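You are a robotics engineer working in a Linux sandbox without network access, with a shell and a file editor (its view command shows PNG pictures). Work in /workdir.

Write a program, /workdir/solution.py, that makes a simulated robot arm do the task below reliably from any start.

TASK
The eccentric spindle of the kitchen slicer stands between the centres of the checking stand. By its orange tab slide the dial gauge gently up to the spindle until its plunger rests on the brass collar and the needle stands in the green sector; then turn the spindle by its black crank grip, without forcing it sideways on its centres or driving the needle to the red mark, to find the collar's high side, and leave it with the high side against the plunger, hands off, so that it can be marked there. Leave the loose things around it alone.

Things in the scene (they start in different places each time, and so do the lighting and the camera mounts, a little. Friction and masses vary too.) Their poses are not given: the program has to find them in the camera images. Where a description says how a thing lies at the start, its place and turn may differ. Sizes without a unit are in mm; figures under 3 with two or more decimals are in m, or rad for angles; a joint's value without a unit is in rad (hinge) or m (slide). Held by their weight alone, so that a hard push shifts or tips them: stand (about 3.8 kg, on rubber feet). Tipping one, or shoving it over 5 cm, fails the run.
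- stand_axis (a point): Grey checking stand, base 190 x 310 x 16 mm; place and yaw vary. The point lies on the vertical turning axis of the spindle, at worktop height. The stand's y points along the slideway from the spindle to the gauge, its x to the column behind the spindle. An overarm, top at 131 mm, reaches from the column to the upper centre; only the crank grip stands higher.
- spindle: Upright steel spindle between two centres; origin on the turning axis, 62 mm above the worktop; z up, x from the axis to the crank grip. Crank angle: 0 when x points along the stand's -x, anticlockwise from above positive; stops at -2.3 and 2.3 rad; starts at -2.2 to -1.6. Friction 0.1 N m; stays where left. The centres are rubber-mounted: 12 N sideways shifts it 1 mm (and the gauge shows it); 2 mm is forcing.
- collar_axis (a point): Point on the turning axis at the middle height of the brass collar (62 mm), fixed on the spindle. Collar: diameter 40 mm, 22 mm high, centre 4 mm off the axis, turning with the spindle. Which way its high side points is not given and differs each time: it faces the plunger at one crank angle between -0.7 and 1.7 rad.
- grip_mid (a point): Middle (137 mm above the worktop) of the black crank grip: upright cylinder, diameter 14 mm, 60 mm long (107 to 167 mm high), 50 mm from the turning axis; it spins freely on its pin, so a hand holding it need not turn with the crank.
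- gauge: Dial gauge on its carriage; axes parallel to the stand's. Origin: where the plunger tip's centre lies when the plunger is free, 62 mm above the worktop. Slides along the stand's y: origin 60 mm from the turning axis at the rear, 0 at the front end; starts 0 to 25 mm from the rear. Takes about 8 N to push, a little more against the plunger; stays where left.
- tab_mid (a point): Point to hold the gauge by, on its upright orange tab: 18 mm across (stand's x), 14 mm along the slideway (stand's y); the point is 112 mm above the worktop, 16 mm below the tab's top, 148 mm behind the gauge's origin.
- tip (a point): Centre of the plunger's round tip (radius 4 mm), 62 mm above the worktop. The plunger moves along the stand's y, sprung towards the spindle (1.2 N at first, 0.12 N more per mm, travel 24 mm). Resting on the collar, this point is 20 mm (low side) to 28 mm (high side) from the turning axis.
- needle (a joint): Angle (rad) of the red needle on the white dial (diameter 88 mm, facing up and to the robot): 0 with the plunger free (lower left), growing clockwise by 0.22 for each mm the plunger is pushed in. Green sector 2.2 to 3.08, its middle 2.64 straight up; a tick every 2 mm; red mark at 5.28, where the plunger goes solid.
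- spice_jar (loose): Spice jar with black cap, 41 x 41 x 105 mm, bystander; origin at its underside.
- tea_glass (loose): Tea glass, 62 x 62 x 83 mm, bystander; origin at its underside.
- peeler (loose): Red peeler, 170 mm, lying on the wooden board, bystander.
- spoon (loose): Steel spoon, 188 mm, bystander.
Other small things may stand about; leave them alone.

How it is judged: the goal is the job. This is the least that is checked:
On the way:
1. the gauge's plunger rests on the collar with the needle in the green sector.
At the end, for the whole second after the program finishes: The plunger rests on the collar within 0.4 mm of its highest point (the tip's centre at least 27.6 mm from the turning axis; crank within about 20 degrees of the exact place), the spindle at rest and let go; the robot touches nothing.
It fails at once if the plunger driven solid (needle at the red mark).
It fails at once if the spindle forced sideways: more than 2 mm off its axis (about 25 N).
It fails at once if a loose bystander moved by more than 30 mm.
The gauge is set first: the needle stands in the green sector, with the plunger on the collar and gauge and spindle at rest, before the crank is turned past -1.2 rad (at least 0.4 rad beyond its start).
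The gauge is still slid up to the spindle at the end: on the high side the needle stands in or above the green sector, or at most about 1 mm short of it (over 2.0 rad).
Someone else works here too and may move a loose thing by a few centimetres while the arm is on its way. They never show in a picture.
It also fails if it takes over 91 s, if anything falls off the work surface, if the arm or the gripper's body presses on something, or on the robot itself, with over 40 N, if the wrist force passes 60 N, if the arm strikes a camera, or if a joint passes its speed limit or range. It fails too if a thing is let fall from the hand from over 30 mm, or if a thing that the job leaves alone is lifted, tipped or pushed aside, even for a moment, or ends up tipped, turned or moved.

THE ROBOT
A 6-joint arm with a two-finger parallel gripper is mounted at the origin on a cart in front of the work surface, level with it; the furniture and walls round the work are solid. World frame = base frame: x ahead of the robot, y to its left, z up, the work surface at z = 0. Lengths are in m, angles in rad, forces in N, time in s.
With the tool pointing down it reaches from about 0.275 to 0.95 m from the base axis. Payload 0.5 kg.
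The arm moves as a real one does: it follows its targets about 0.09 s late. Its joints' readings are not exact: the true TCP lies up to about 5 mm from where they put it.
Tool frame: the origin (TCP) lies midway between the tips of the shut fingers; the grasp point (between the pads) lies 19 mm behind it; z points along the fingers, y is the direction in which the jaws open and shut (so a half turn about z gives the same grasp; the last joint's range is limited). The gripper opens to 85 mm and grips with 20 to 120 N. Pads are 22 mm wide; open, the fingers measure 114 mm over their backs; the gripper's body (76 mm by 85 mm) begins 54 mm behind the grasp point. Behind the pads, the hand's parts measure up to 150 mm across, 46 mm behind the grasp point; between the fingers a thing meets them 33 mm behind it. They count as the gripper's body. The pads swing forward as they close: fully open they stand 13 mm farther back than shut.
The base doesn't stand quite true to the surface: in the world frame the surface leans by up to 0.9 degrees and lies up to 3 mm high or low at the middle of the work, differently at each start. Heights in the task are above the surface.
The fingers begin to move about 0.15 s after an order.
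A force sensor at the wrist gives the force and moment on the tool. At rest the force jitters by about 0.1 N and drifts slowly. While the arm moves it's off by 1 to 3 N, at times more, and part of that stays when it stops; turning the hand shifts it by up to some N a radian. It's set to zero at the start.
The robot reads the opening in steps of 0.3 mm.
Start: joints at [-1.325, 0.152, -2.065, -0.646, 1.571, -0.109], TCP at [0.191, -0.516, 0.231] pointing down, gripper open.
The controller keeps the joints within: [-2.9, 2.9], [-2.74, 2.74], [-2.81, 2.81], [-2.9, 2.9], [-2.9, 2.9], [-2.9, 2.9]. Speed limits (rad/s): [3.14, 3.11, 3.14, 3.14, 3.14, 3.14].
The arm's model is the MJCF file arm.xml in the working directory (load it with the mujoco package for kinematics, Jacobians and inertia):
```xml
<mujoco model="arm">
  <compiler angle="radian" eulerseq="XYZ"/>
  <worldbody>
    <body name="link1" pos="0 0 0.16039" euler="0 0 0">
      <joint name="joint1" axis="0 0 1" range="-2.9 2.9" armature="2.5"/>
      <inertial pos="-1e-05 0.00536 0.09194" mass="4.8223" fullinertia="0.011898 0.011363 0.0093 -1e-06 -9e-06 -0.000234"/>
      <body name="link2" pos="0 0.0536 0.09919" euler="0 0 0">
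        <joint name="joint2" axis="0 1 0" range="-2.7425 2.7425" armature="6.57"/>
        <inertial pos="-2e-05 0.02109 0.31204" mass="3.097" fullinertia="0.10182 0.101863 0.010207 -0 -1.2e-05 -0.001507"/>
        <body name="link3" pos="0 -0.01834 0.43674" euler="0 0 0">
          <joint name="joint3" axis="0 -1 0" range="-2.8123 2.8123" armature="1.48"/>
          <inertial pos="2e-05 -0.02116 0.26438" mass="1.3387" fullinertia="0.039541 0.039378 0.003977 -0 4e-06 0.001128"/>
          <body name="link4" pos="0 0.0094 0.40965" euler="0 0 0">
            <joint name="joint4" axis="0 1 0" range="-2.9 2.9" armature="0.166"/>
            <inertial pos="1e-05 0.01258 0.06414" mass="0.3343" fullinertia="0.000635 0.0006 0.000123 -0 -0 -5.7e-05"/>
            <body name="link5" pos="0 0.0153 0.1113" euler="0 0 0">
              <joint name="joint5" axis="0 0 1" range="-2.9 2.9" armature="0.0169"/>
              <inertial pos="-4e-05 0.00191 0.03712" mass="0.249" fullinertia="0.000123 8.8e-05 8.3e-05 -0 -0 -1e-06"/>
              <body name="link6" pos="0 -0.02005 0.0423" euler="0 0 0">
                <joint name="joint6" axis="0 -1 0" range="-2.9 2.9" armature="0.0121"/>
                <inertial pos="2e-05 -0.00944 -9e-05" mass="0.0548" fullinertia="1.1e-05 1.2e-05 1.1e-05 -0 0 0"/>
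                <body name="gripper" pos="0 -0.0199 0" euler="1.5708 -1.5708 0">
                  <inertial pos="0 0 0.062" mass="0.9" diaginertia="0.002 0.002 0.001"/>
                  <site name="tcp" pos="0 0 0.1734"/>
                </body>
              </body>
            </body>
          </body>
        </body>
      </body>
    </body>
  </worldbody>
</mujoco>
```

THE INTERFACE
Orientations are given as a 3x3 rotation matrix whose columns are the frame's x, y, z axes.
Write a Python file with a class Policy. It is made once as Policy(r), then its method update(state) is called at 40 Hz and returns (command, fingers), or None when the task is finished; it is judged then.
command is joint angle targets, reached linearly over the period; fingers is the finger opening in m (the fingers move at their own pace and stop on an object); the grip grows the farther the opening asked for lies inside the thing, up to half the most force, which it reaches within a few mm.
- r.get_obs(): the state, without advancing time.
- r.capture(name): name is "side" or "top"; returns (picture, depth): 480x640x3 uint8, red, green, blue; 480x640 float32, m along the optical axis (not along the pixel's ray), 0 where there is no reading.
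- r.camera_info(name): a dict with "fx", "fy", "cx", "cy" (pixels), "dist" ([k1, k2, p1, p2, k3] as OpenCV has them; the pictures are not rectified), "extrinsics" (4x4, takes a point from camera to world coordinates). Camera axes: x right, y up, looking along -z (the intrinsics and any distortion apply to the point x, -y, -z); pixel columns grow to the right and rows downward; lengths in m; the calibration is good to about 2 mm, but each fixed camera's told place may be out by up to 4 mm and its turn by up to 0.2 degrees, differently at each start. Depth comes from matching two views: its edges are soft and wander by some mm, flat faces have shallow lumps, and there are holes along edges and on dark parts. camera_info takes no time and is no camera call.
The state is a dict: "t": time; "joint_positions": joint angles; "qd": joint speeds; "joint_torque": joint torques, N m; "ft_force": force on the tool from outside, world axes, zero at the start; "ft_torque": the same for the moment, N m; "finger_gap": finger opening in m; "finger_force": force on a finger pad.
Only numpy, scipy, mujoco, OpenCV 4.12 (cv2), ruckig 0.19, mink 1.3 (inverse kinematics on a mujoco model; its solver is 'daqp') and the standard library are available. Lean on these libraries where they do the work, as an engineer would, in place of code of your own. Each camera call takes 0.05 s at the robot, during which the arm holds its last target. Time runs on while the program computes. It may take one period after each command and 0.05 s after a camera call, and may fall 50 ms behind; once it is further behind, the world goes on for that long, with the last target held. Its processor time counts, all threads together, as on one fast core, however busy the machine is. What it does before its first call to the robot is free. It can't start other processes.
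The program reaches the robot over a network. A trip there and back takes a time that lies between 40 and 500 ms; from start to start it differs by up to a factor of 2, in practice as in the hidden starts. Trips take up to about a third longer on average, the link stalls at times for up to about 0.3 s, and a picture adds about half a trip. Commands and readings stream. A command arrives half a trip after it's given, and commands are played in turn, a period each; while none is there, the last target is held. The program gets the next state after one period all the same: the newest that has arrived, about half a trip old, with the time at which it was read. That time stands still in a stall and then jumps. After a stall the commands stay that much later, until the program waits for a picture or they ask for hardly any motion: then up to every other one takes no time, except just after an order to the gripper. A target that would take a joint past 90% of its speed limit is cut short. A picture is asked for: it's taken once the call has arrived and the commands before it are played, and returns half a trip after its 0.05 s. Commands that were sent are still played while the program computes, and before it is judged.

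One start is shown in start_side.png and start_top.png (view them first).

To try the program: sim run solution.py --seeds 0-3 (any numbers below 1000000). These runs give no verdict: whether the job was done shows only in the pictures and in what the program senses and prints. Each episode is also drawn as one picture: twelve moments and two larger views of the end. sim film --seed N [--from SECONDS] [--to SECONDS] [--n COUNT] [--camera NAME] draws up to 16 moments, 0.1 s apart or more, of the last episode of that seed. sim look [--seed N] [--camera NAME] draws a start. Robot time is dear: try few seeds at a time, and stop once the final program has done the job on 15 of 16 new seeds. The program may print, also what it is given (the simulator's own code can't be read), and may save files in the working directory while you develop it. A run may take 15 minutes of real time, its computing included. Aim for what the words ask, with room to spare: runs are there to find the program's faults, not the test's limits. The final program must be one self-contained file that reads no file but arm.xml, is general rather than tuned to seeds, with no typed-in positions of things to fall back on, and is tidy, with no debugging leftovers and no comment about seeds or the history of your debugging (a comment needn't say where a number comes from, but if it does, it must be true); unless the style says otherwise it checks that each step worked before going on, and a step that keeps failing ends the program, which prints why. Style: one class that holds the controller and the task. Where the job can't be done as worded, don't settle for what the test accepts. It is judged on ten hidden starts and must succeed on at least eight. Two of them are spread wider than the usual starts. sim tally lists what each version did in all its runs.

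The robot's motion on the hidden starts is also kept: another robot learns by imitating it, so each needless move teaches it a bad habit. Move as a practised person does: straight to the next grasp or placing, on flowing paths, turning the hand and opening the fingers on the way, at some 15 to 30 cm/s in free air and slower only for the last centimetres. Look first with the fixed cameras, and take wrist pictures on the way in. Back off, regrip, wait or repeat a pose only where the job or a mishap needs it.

View /workdir/start_side.png

View /workdir/start_top.png

```bash
cd /workdir; ls -la; cat arm.xml | head -50; sim --help; sim run --help; sim look --help; sim film --help; nproc; python -V
```

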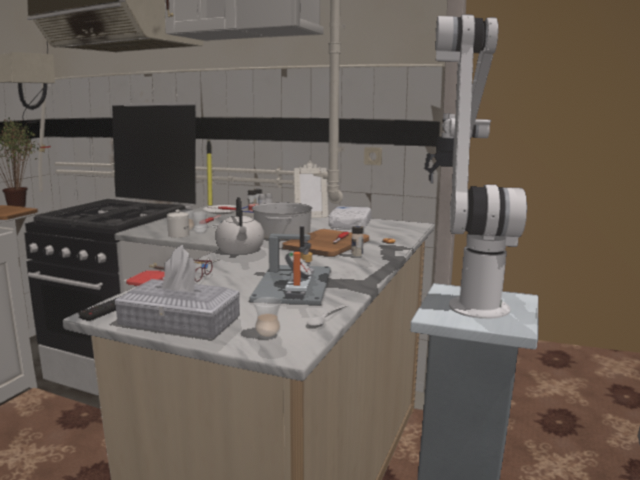

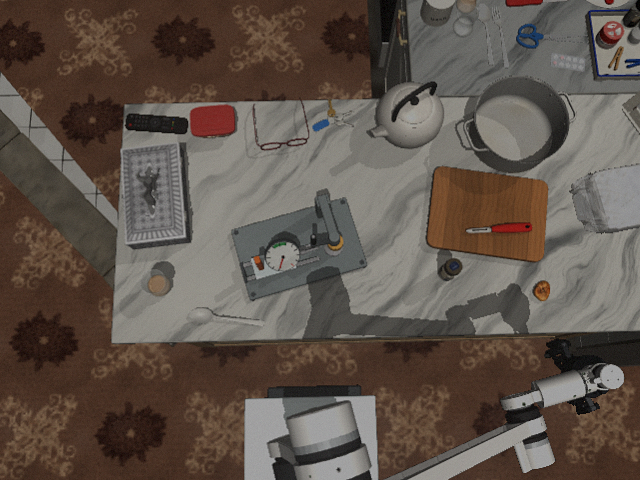

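```text
total 864
drwxr-xr-x  3 agent agent   4096 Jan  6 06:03 .
drwxr-xr-x 23 root  root    4096 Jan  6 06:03 ..
-rw-r--r--  1 agent agent   2071 Jan  1  1970 arm.xml
drwxr-xr-x  2 agent agent   4096 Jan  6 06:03 pics
-rw-r--r--  1 agent agent 332627 Jan  1  1970 start_side.png
-rw-r--r--  1 agent agent 529439 Jan  1  1970 start_top.png
<mujoco model="arm">
  <compiler angle="radian" eulerseq="XYZ"/>
  <worldbody>
    <body name="link1" pos="0 0 0.16039" euler="0 0 0">
      <joint name="joint1" axis="0 0 1" range="-2.9 2.9" armature="2.5"/>
      <inertial pos="-1e-05 0.00536 0.09194" mass="4.8223" fullinertia="0.011898 0.011363 0.0093 -1e-06 -9e-06 -0.000234"/>
      <body name="link2" pos="0 0.0536 0.09919" euler="0 0 0">
        <joint name="joint2" axis="0 1 0" range="-2.7425 2.7425" armature="6.57"/>
        <inertial pos="-2e-05 0.02109 0.31204" mass="3.097" fullinertia="0.10182 0.101863 0.010207 -0 -1.2e-05 -0.001507"/>
        <body name="link3" pos="0 -0.01834 0.43674" euler="0 0 0">
          <joint name="joint3" axis="0 -1 0" range="-2.8123 2.8123" armature="1.48"/>
          <inertial pos="2e-05 -0.02116 0.26438" mass="1.3387" fullinertia="0.039541 0.039378 0.003977 -0 4e-06 0.001128"/>
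          <body name="link4" pos="0 0.0094 0.40965" euler="0 0 0">
            <joint name="joint4" axis="0 1 0" range="-2.9 2.9" armature="0.166"/>
            <inertial pos="1e-05 0.01258 0.06414" mass="0.3343" fullinertia="0.000635 0.0006 0.000123 -0 -0 -5.7e-05"/>
            <body name="link5" pos="0 0.0153 0.1113" euler="0 0 0">
              <joint name="joint5" axis="0 0 1" range="-2.9 2.9" armature="0.0169"/>
              <inertial pos="-4e-05 0.00191 0.03712" mass="0.249" fullinertia="0.000123 8.8e-05 8.3e-05 -0 -0 -1e-06"/>
              <body name="link6" pos="0 -0.02005 0.0423" euler="0 0 0">
                <joint name="joint6" axis="0 -1 0" range="-2.9 2.9" armature="0.0121"/>
                <inertial pos="2e-05 -0.00944 -9e-05" mass="0.0548" fullinertia="1.1e-05 1.2e-05 1.1e-05 -0 0 0"/>
                <body name="gripper" pos="0 -0.0199 0" euler="1.5708 -1.5708 0">
                  <inertial pos="0 0 0.062" mass="0.9" diaginertia="0.002 0.002 0.001"/>
                  <site name="tcp" pos="0 0 0.1734"/>
                </body>
              </body>
            </body>
          </body>
        </body>
      </body>
    </body>
  </worldbody>
</mujoco>usage: sim [-h] {run,look,film,tally} ...

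positional arguments:
  {run,look,film,tally}

options:
  -h, --help            show this help message and exit
usage: sim run [-h] [--seeds SEEDS] [--film] program

positional arguments:
  program

options:
  -h, --help     show this help message and exit
  --seeds SEEDS
  --film
usage: sim look [-h] [--seed SEED] [--camera CAMERA]

options:
  -h, --help       show this help message and exit
  --seed SEED
  --camera CAMERA
usage: sim film [-h] [--seed SEED] [--from START] [--to STOP] [--n N]
                [--camera CAMERA]

options:
  -h, --help       show this help message and exit
  --seed SEED
  --from START
  --to STOP
  --n N
  --camera CAMERA
4
Python 3.13.15
```

```bash
cd /workdir; mkdir -p data; cat > cap.py <<'E'
import numpy as np, pickle, time, os, glob
class Policy:
    def __init__(s, r):
        s.r=r
        d={}
        d['obs']=r.get_obs()
        for n in ('top','side'):
            d[n]=r.capture(n); d[n+'_info']=r.camera_info(n)
            print(n, r.get_obs()['t'])
        d['top2']=r.capture('top')
        k=len(glob.glob('/workdir/data/c*.pkl'))
        pickle.dump(d,open('/workdir/data/c%02d.pkl'%k,'wb'))
        print(k,d['obs'],d['top_info'],d['side_info'])
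    def update(s,st): return None
E
sim run cap.py --seeds 0-1; ls data pics; sim tally
```

```text
seed 0: ran (1.88 s)
  peaks (forces smoothed over 0.04 s; joint_speed as a share of its limit): {'wrist_N': 0.08, 'joint_speed': 0.0}
  printed:
    top 0.1417
    side 0.3667
    0 {'t': 0.0, 'joint_positions': array([-1.3252099 ,  0.15213945, -2.06584317, -0.64534456,  1.57080075,
           -0.10923231]), 'qd': array([ 0.00013867, -0.00042186, -0.00034796, -0.00178103, -0.00134519,
           -0.00018359]), 'joint_torque': array([-4.54133686e-02, -1.28639481e+01,  1.26742220e+01, -2.04805093e+00,
           -1.79145086e-03,  1.36887688e-03]), 'ft_force': array([0., 0., 0.]), 'ft_torque': array([-7.37816407e-05, -1.03813126e-03,  6.27976393e-04]), 'finger_force': 0.0, 'finger_gap': 0.08526399999999999} {'fx': 595.3975790356976, 'fy': 595.3975790356976, 'cx': 323.8552906779093, 'cy': 244.84357544187677, 'dist': array([-0.00581625,  0.        ,  0.        ,  0.        ,  0.        ]), 'extrinsics': array([[ 0.00398911,  0.98022536, -0.19784421,  0.21536725],
           [-0.99997517,  0.00276088, -0.00648354, -0.04230713],
           [-0.00580911,  0.19786516,  0.98021203,  1.49790025],
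           [ 0.        ,  0.        ,  0.        ,  1.        ]])} {'fx': 555.2210140626283, 'fy': 555.2210140626283, 'cx': 312.03622528915383, 'cy': 238.5484870370683, 'dist': array([-0.15549726,  0.        ,  0.        ,  0.        ,  0.        ]), 'extrinsics': array([[-0.92978526,  0.07191745, -0.36100865, -0.10672558],
           [-0.36765013, -0.23003257,  0.90106515,  1.3971917 ],
           [-0.01824144,  0.97052197,  0.24032136,  0.49623249],
           [ 0.        ,  0.        ,  0.        ,  1.        ]])}
seed 1: ran (1.99 s)
  peaks (forces smoothed over 0.04 s; joint_speed as a share of its limit): {'wrist_N': 0.08, 'joint_speed': 0.0}
  printed:
    top 0.1667
    side 0.3833
    1 {'t': 0.0, 'joint_positions': array([-1.32520494,  0.15215533, -2.0658607 , -0.6453613 ,  1.57079771,
           -0.1091925 ]), 'qd': array([-1.44140479e-04,  1.23238890e-04, -4.66144325e-04, -1.47184561e-05,
            1.32528250e-03,  1.02319907e-03]), 'joint_torque': array([ 1.59049702e-01, -1.29570281e+01,  1.26223811e+01, -2.04249207e+00,
            1.36724887e-02,  3.20827196e-03]), 'ft_force': array([0., 0., 0.]), 'ft_torque': array([0.01203253, 0.00802123, 0.00453399]), 'finger_force': 0.0, 'finger_gap': 0.08526399999999999} {'fx': 595.3975790356976, 'fy': 595.3975790356976, 'cx': 323.8552906779093, 'cy': 244.84357544187677, 'dist': array([-0.00581625,  0.        ,  0.        ,  0.        ,  0.        ]), 'extrinsics': array([[-0.01904261,  0.9863845 , -0.1633493 ,  0.23578086],
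           [-0.99980602, -0.01796454,  0.0080745 , -0.04002048],
           [ 0.00503007,  0.16347137,  0.98653526,  1.49524972],
           [ 0.        ,  0.        ,  0.        ,  1.        ]])} {'fx': 555.2210140626283, 'fy': 555.2210140626283, 'cx': 312.03622528915383, 'cy': 238.5484870370683, 'dist': array([-0.15549726,  0.        ,  0.        ,  0.        ,  0.        ]), 'extrinsics': array([[-0.9348979 ,  0.09363786, -0.34234174, -0.08302231],
           [-0.35489805, -0.23673396,  0.90443596,  1.40690016],
           [ 0.00364554,  0.9670517 ,  0.25455397,  0.51006225],
           [ 0.        ,  0.        ,  0.        ,  1.        ]])}
2 run
data:
c00.pkl
c01.pkl

pics:
version 1, cap.py: 2 runs, on seeds 0-1; peak wrist force 0 N, highest fall 0 mm, largest shift of a thing to be left alone 0 mm
The program as it stands hasn't run.
```

```bash
cd /workdir; sim run cap.py --seeds 2-11 | grep -E "seed|top 0|side 0"; cat > v.py <<'E'
import pickle,cv2,numpy as np,glob
T=[];S=[];D=[]
for f in sorted(glob.glob('data/c*.pkl')):
    d=pickle.load(open(f,'rb'))
    T.append(d['top'][0][120:360,140:460]); S.append(d['side'][0][170:350,170:410])
def grid(L,n): return np.vstack([np.hstack(L[i:i+n]) for i in range(0,len(L),n)])
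cv2.imwrite('t.png',cv2.resize(grid(T,4),None,fx=1.4,fy=1.4,interpolation=cv2.INTER_CUBIC)[...,::-1])
cv2.imwrite('s.png',cv2.resize(grid(S,4),None,fx=1.8,fy=1.8,interpolation=cv2.INTER_CUBIC)[...,::-1])
d=pickle.load(open('data/c00.pkl','rb'))
def z(im,k): return cv2.resize(im,None,fx=k,fy=k,interpolation=cv2.INTER_CUBIC)
a=z(d['top'][0][175:315,220:380],5)[...,::-1]
dp=d['top'][1][175:315,220:380]
b=cv2.applyColorMap(np.uint8(np.clip((1.58-dp)/0.25,0,1)*255),cv2.COLORMAP_JET); b[dp==0]=0
b=cv2.resize(b,None,fx=5,fy=5,interpolation=cv2.INTER_NEAREST)
c=z(d['side'][0][215:315,240:354],7)[...,::-1]
dp=d['side'][1][215:315,240:354]
e=cv2.applyColorMap(np.uint8(np.clip((1.8-dp)/0.5,0,1)*255),cv2.COLORMAP_JET); e[dp==0]=0
e=cv2.resize(e,None,fx=7,fy=7,interpolation=cv2.INTER_NEAREST)
cv2.imwrite('z.png',np.vstack([np.hstack([a,b])[:,:1596],np.hstack([c,e])]))
E
python v.py; ls pics
```

View /workdir/t.png

View /workdir/s.png

View /workdir/z.png

```text
seed 2: ran (2.02 s)
    top 0.25
    side 0.4667
seed 3: ran (2.16 s)
    top 0.2
    side 0.475
seed 4: ran (1.92 s)
    top 0.15
    side 0.3583
seed 5: ran (2.01 s)
    top 0.1167
    side 0.4917
seed 6: ran (2.1 s)
    top 0.175
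    side 0.4667
seed 7: ran (2.07 s)
    top 0.1833
    side 0.4333
seed 8: ran (2.18 s)
    top 0.225
    side 0.5083
seed 9: ran (1.91 s)
    top 0.1583
    side 0.3583
seed 10: ran (1.93 s)
    top 0.1667
    side 0.3667
seed 11: ran (1.87 s)
    top 0.1333
    side 0.3333
```

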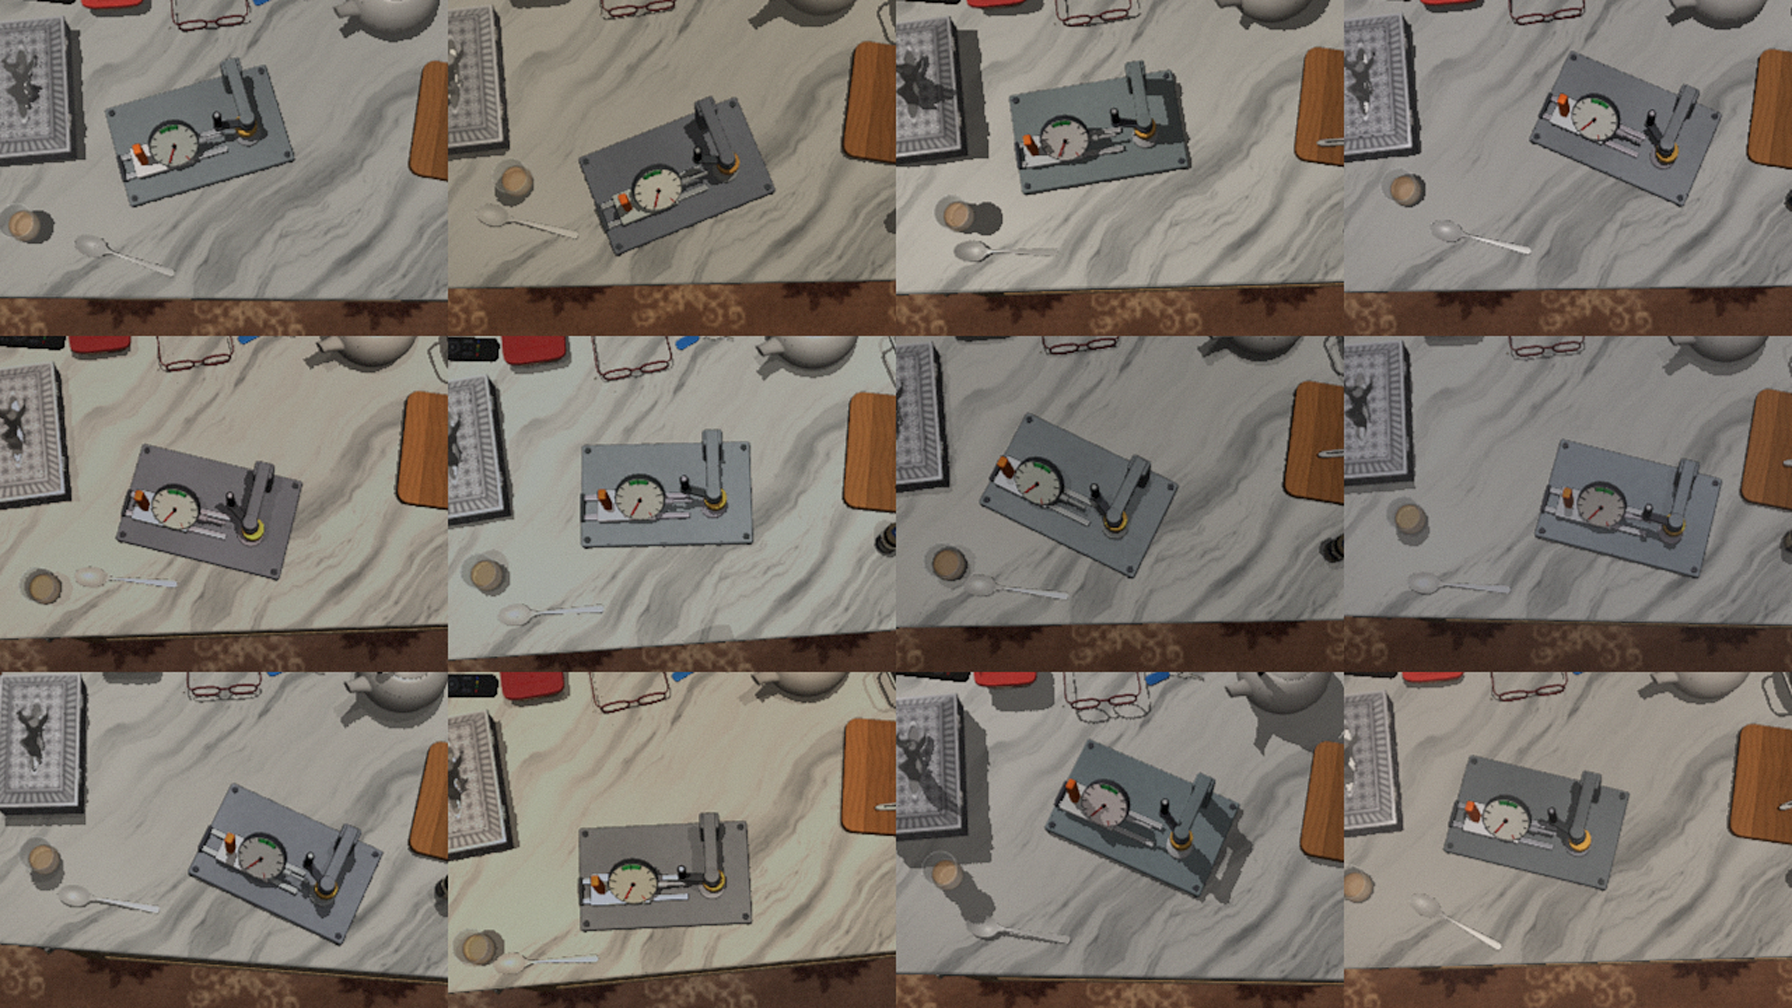

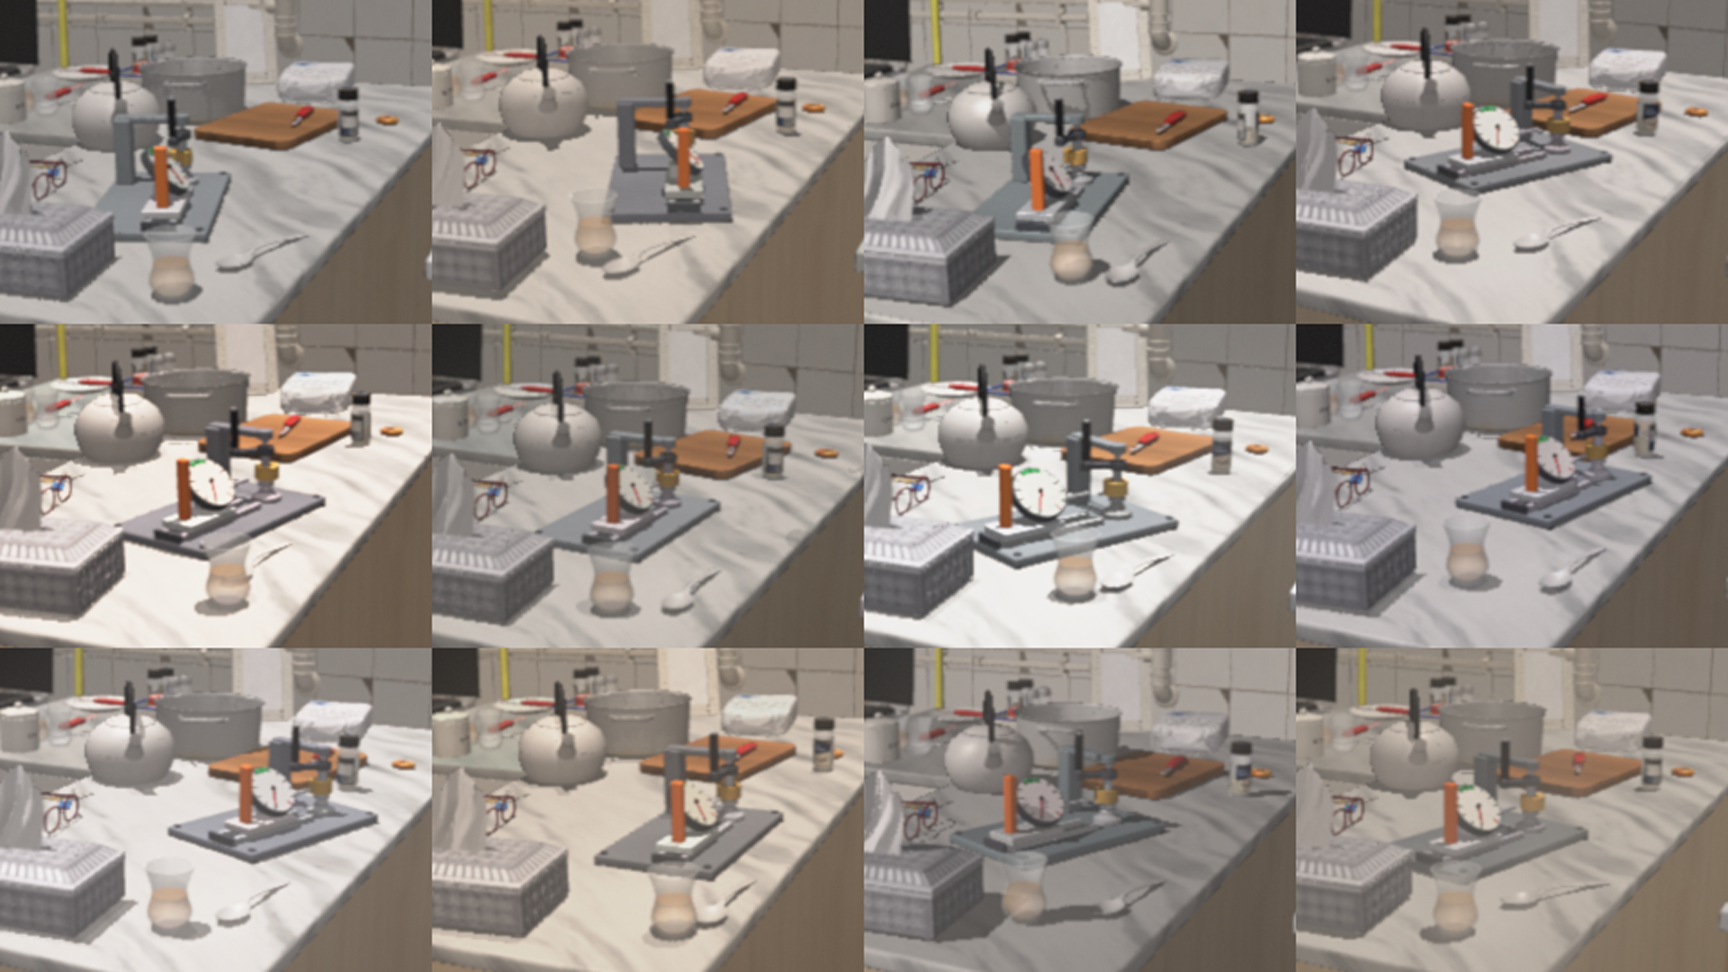

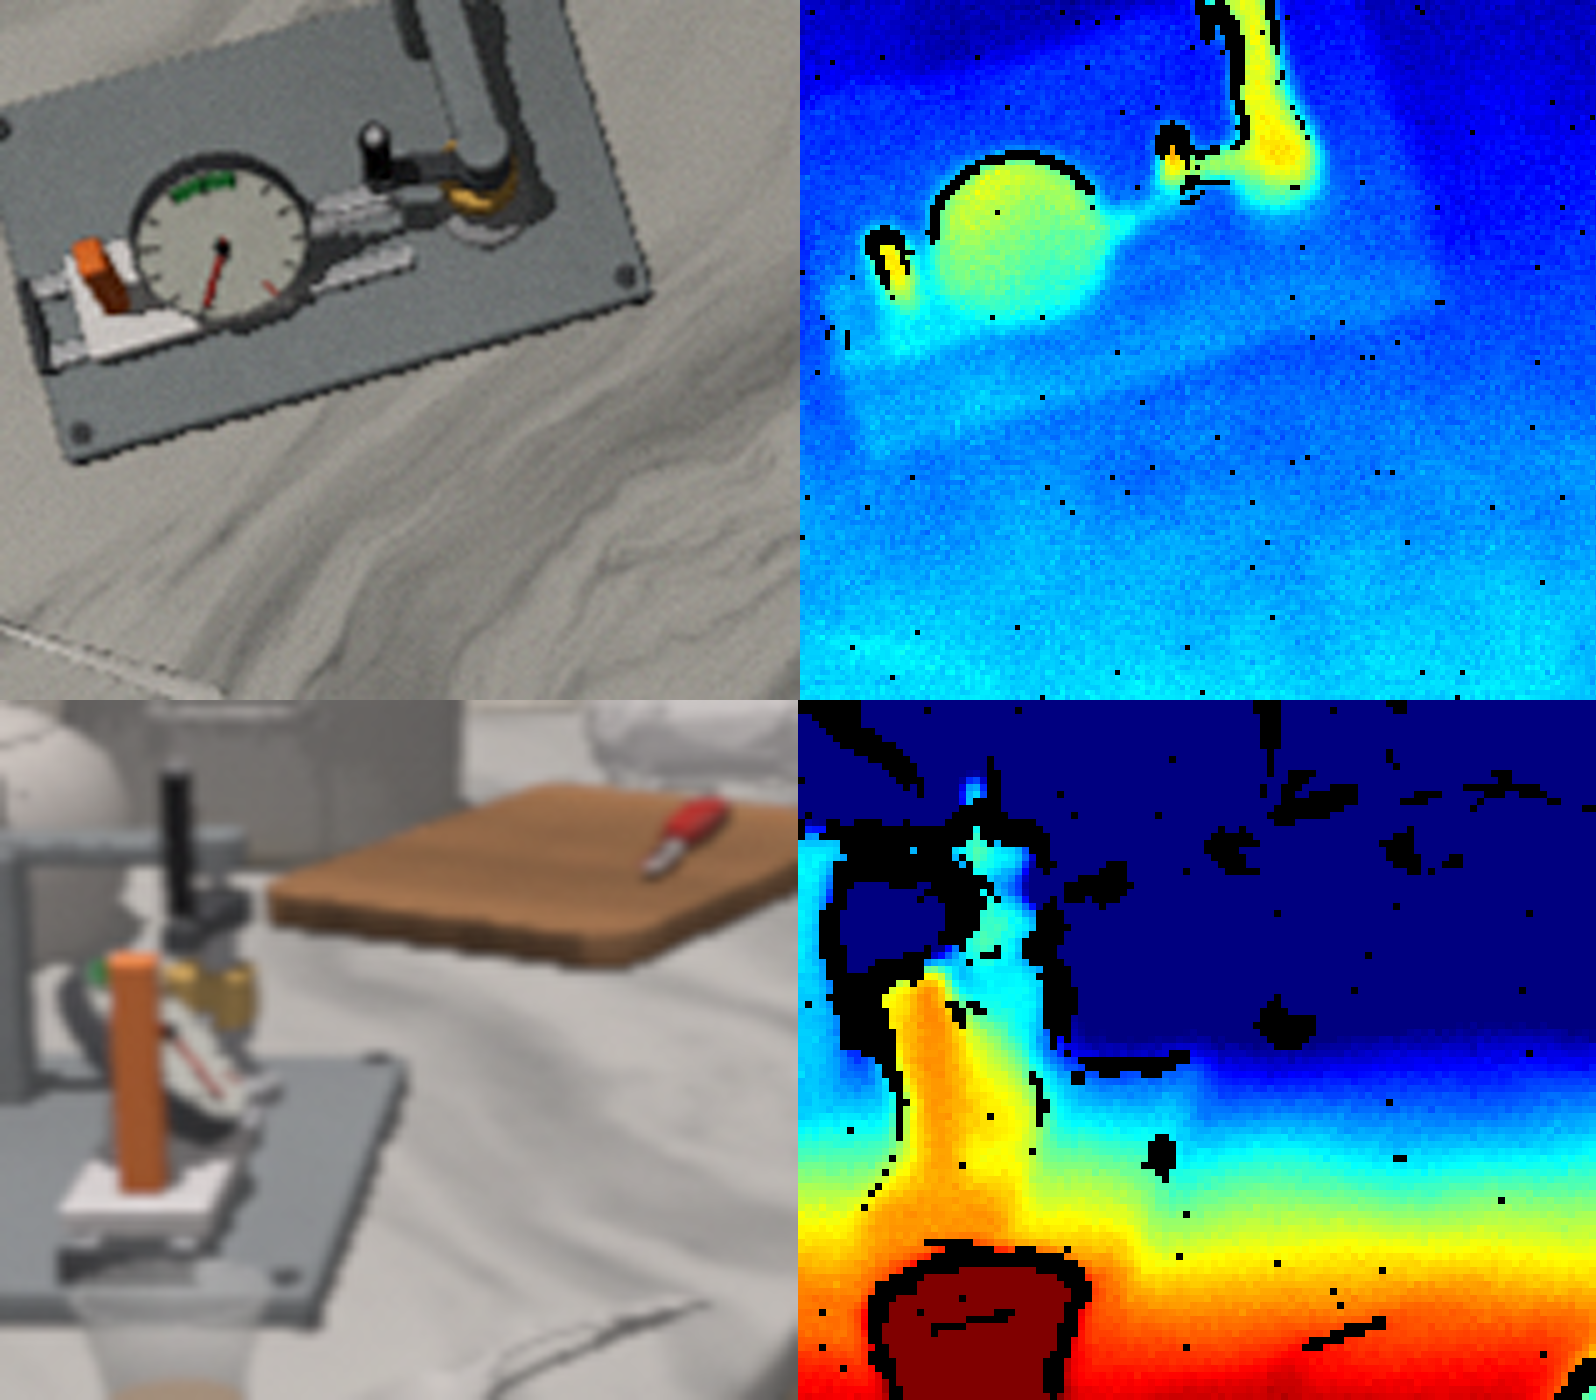

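```bash
cd /workdir; cat > lib.py <<'E'
import pickle,cv2,numpy as np,glob
def load(k): return pickle.load(open('data/c%02d.pkl'%k,'rb'))
def grid(L,n):
    L=list(L)
    while len(L)%n: L.append(np.zeros_like(L[0]))
    return np.vstack([np.hstack(L[i:i+n]) for i in range(0,len(L),n)])
class Cam:
    def __init__(s,i):
        s.K=np.array([[i['fx'],0,i['cx']],[0,i['fy'],i['cy']],[0,0,1]]); s.d=np.array(i['dist'],float)
        E=np.array(i['extrinsics']); s.R=E[:3,:3]*[1,-1,-1]; s.p=E[:3,3]
    def proj(s,P):
        c=(np.asarray(P)-s.p)@s.R; x=c[...,:2]/c[...,2:]
        x=x*(1+s.d[0]*(x**2).sum(-1,keepdims=True))
        return x*[s.K[0,0],s.K[1,1]]+s.K[:2,2]
    def rays(s,uv):
        uv=np.asarray(uv,float); x=cv2.undistortPoints(uv.reshape(-1,1,2),s.K,s.d).reshape(uv.shape)
        return np.concatenate([x,np.ones(x.shape[:-1]+(1,))],-1)@s.R.T
    def cloud(s,D):
        u,v=np.meshgrid(np.arange(640),np.arange(480))
        return s.p+s.rays(np.stack([u,v],-1))*D[...,None]
    def samp(s,im,P,it=cv2.INTER_CUBIC):
        uv=s.proj(P).astype(np.float32); return cv2.remap(im,uv[...,0],uv[...,1],it)
def plane(P,D):
    m=(D>0)&(abs(P[...,2])<.03)&(P[...,0]>.3)&(P[...,0]<.8)&(abs(P[...,1])<.45)
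    Q=P[m]; A=np.c_[Q[:,:2],np.ones(len(Q))]; c=np.array([0,0,np.median(Q[:,2])])
    for t in (.012,.008,.005,.004,.004,.004):
        k=abs(Q[:,2]-A@c)<t; c=np.linalg.lstsq(A[k],Q[k,2],rcond=None)[0]
    return c,np.std((Q[:,2]-A@c)[k])
E
cat > v.py <<'E'
from lib import *
L=[]
for k in range(12):
    d=load(k); c=Cam(d['top_info']); im,D=d['top']; P=c.cloud(D); pl,sd=plane(P,D)
    cs=Cam(d['side_info']); pl2,sd2=plane(cs.cloud(d['side'][1]),d['side'][1])
    print(k,c.p.round(3),pl.round(4),(pl@[.5,0,1]).round(4),sd.round(4),pl2.round(4),(pl2@[.5,0,1]).round(4))
    H=P[...,2]-P[...,:2]@pl[:2]-pl[2]
    b=cv2.applyColorMap(np.uint8(np.clip((H+.01)/0.05,0,1)*255),cv2.COLORMAP_JET); b[D==0]=0
    L.append(b[80:360,100:550])
cv2.imwrite('t.png',grid(L,4))
import mujoco
m=mujoco.MjModel.from_xml_path('arm.xml'); dd=mujoco.MjData(m); dd.qpos[:]=d['obs']['joint_positions']; mujoco.mj_kinematics(m,dd)
print(dd.site_xpos,dd.site_xmat.reshape(3,3).round(3),dd.xpos.round(3))
d=load(0); cv2.imwrite('z.png',cv2.resize(d['top'][0][310:480,440:640],None,fx=5,fy=5,interpolation=cv2.INTER_CUBIC)[...,::-1])
E
python v.py; sim look --seed 3 --camera top; ls pics
```

View /workdir/t.png

View /workdir/z.png

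```text
0 [ 0.215 -0.042  1.498] [-0.0026  0.0079  0.0012] -0.0001 0.0022 [-0.0062  0.0081 -0.0042] -0.0073
1 [ 0.236 -0.04   1.495] [-0.0131 -0.      0.0047] -0.0018 0.0022 [-0.0148 -0.0042  0.0066] -0.0008
2 [ 0.198 -0.064  1.517] [ 0.0045  0.013  -0.0006] 0.0016 0.0022 [ 0.0076  0.0113 -0.0116] -0.0078
3 [ 0.195 -0.055  1.508] [ 0.0138  0.0018 -0.0028] 0.0041 0.0022 [ 0.0188  0.0034 -0.005 ] 0.0044
4 [ 0.193 -0.062  1.518] [-0.0012  0.0137 -0.0045] -0.0051 0.0022 [ 0.0065  0.0153 -0.0024] 0.0008
5 [ 0.232 -0.039  1.495] [-0.0104 -0.0011  0.0077] 0.0025 0.0022 [-0.006 -0.002 -0.001] -0.004
6 [ 0.209 -0.049  1.488] [ 0.0098  0.013  -0.011 ] -0.0061 0.0022 [ 0.0103  0.0118 -0.0004] 0.0048
7 [ 0.218 -0.065  1.524] [-0.0122  0.0014  0.0113] 0.0052 0.0022 [-0.0085  0.002   0.0086] 0.0044
8 [ 0.204 -0.04   1.517] [-0.0106 -0.0072  0.0022] -0.0031 0.0022 [-0.0173 -0.0037 -0.0006] -0.0093
9 [ 0.2   -0.033  1.51 ] [-0.0071 -0.0018  0.0051] 0.0015 0.0022 [-0.0102 -0.0058  0.0099] 0.0048
10 [ 0.186 -0.036  1.485] [ 0.003  -0.0042 -0.0038] -0.0023 0.0022 [ 0.0203 -0.0021 -0.0115] -0.0014
11 [ 0.221 -0.053  1.526] [-0.0121  0.0105  0.0014] -0.0047 0.0022 [-0.0092  0.0055  0.004 ] -0.0006
[[ 0.19096212 -0.51522822  0.23062044]] [[ 0.347 -0.938 -0.   ]
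 [-0.938 -0.347  0.002]
 [-0.002 -0.    -1.   ]] [[ 0.     0.     0.   ]
 [ 0.     0.     0.16 ]
 [ 0.052  0.013  0.26 ]
 [ 0.05  -0.056  0.691]
 [ 0.139 -0.37   0.444]
 [ 0.181 -0.475  0.444]
 [ 0.191 -0.516  0.424]
 [ 0.191 -0.516  0.404]]
picture: /workdir/pics/look_1.png
look_1.png
```

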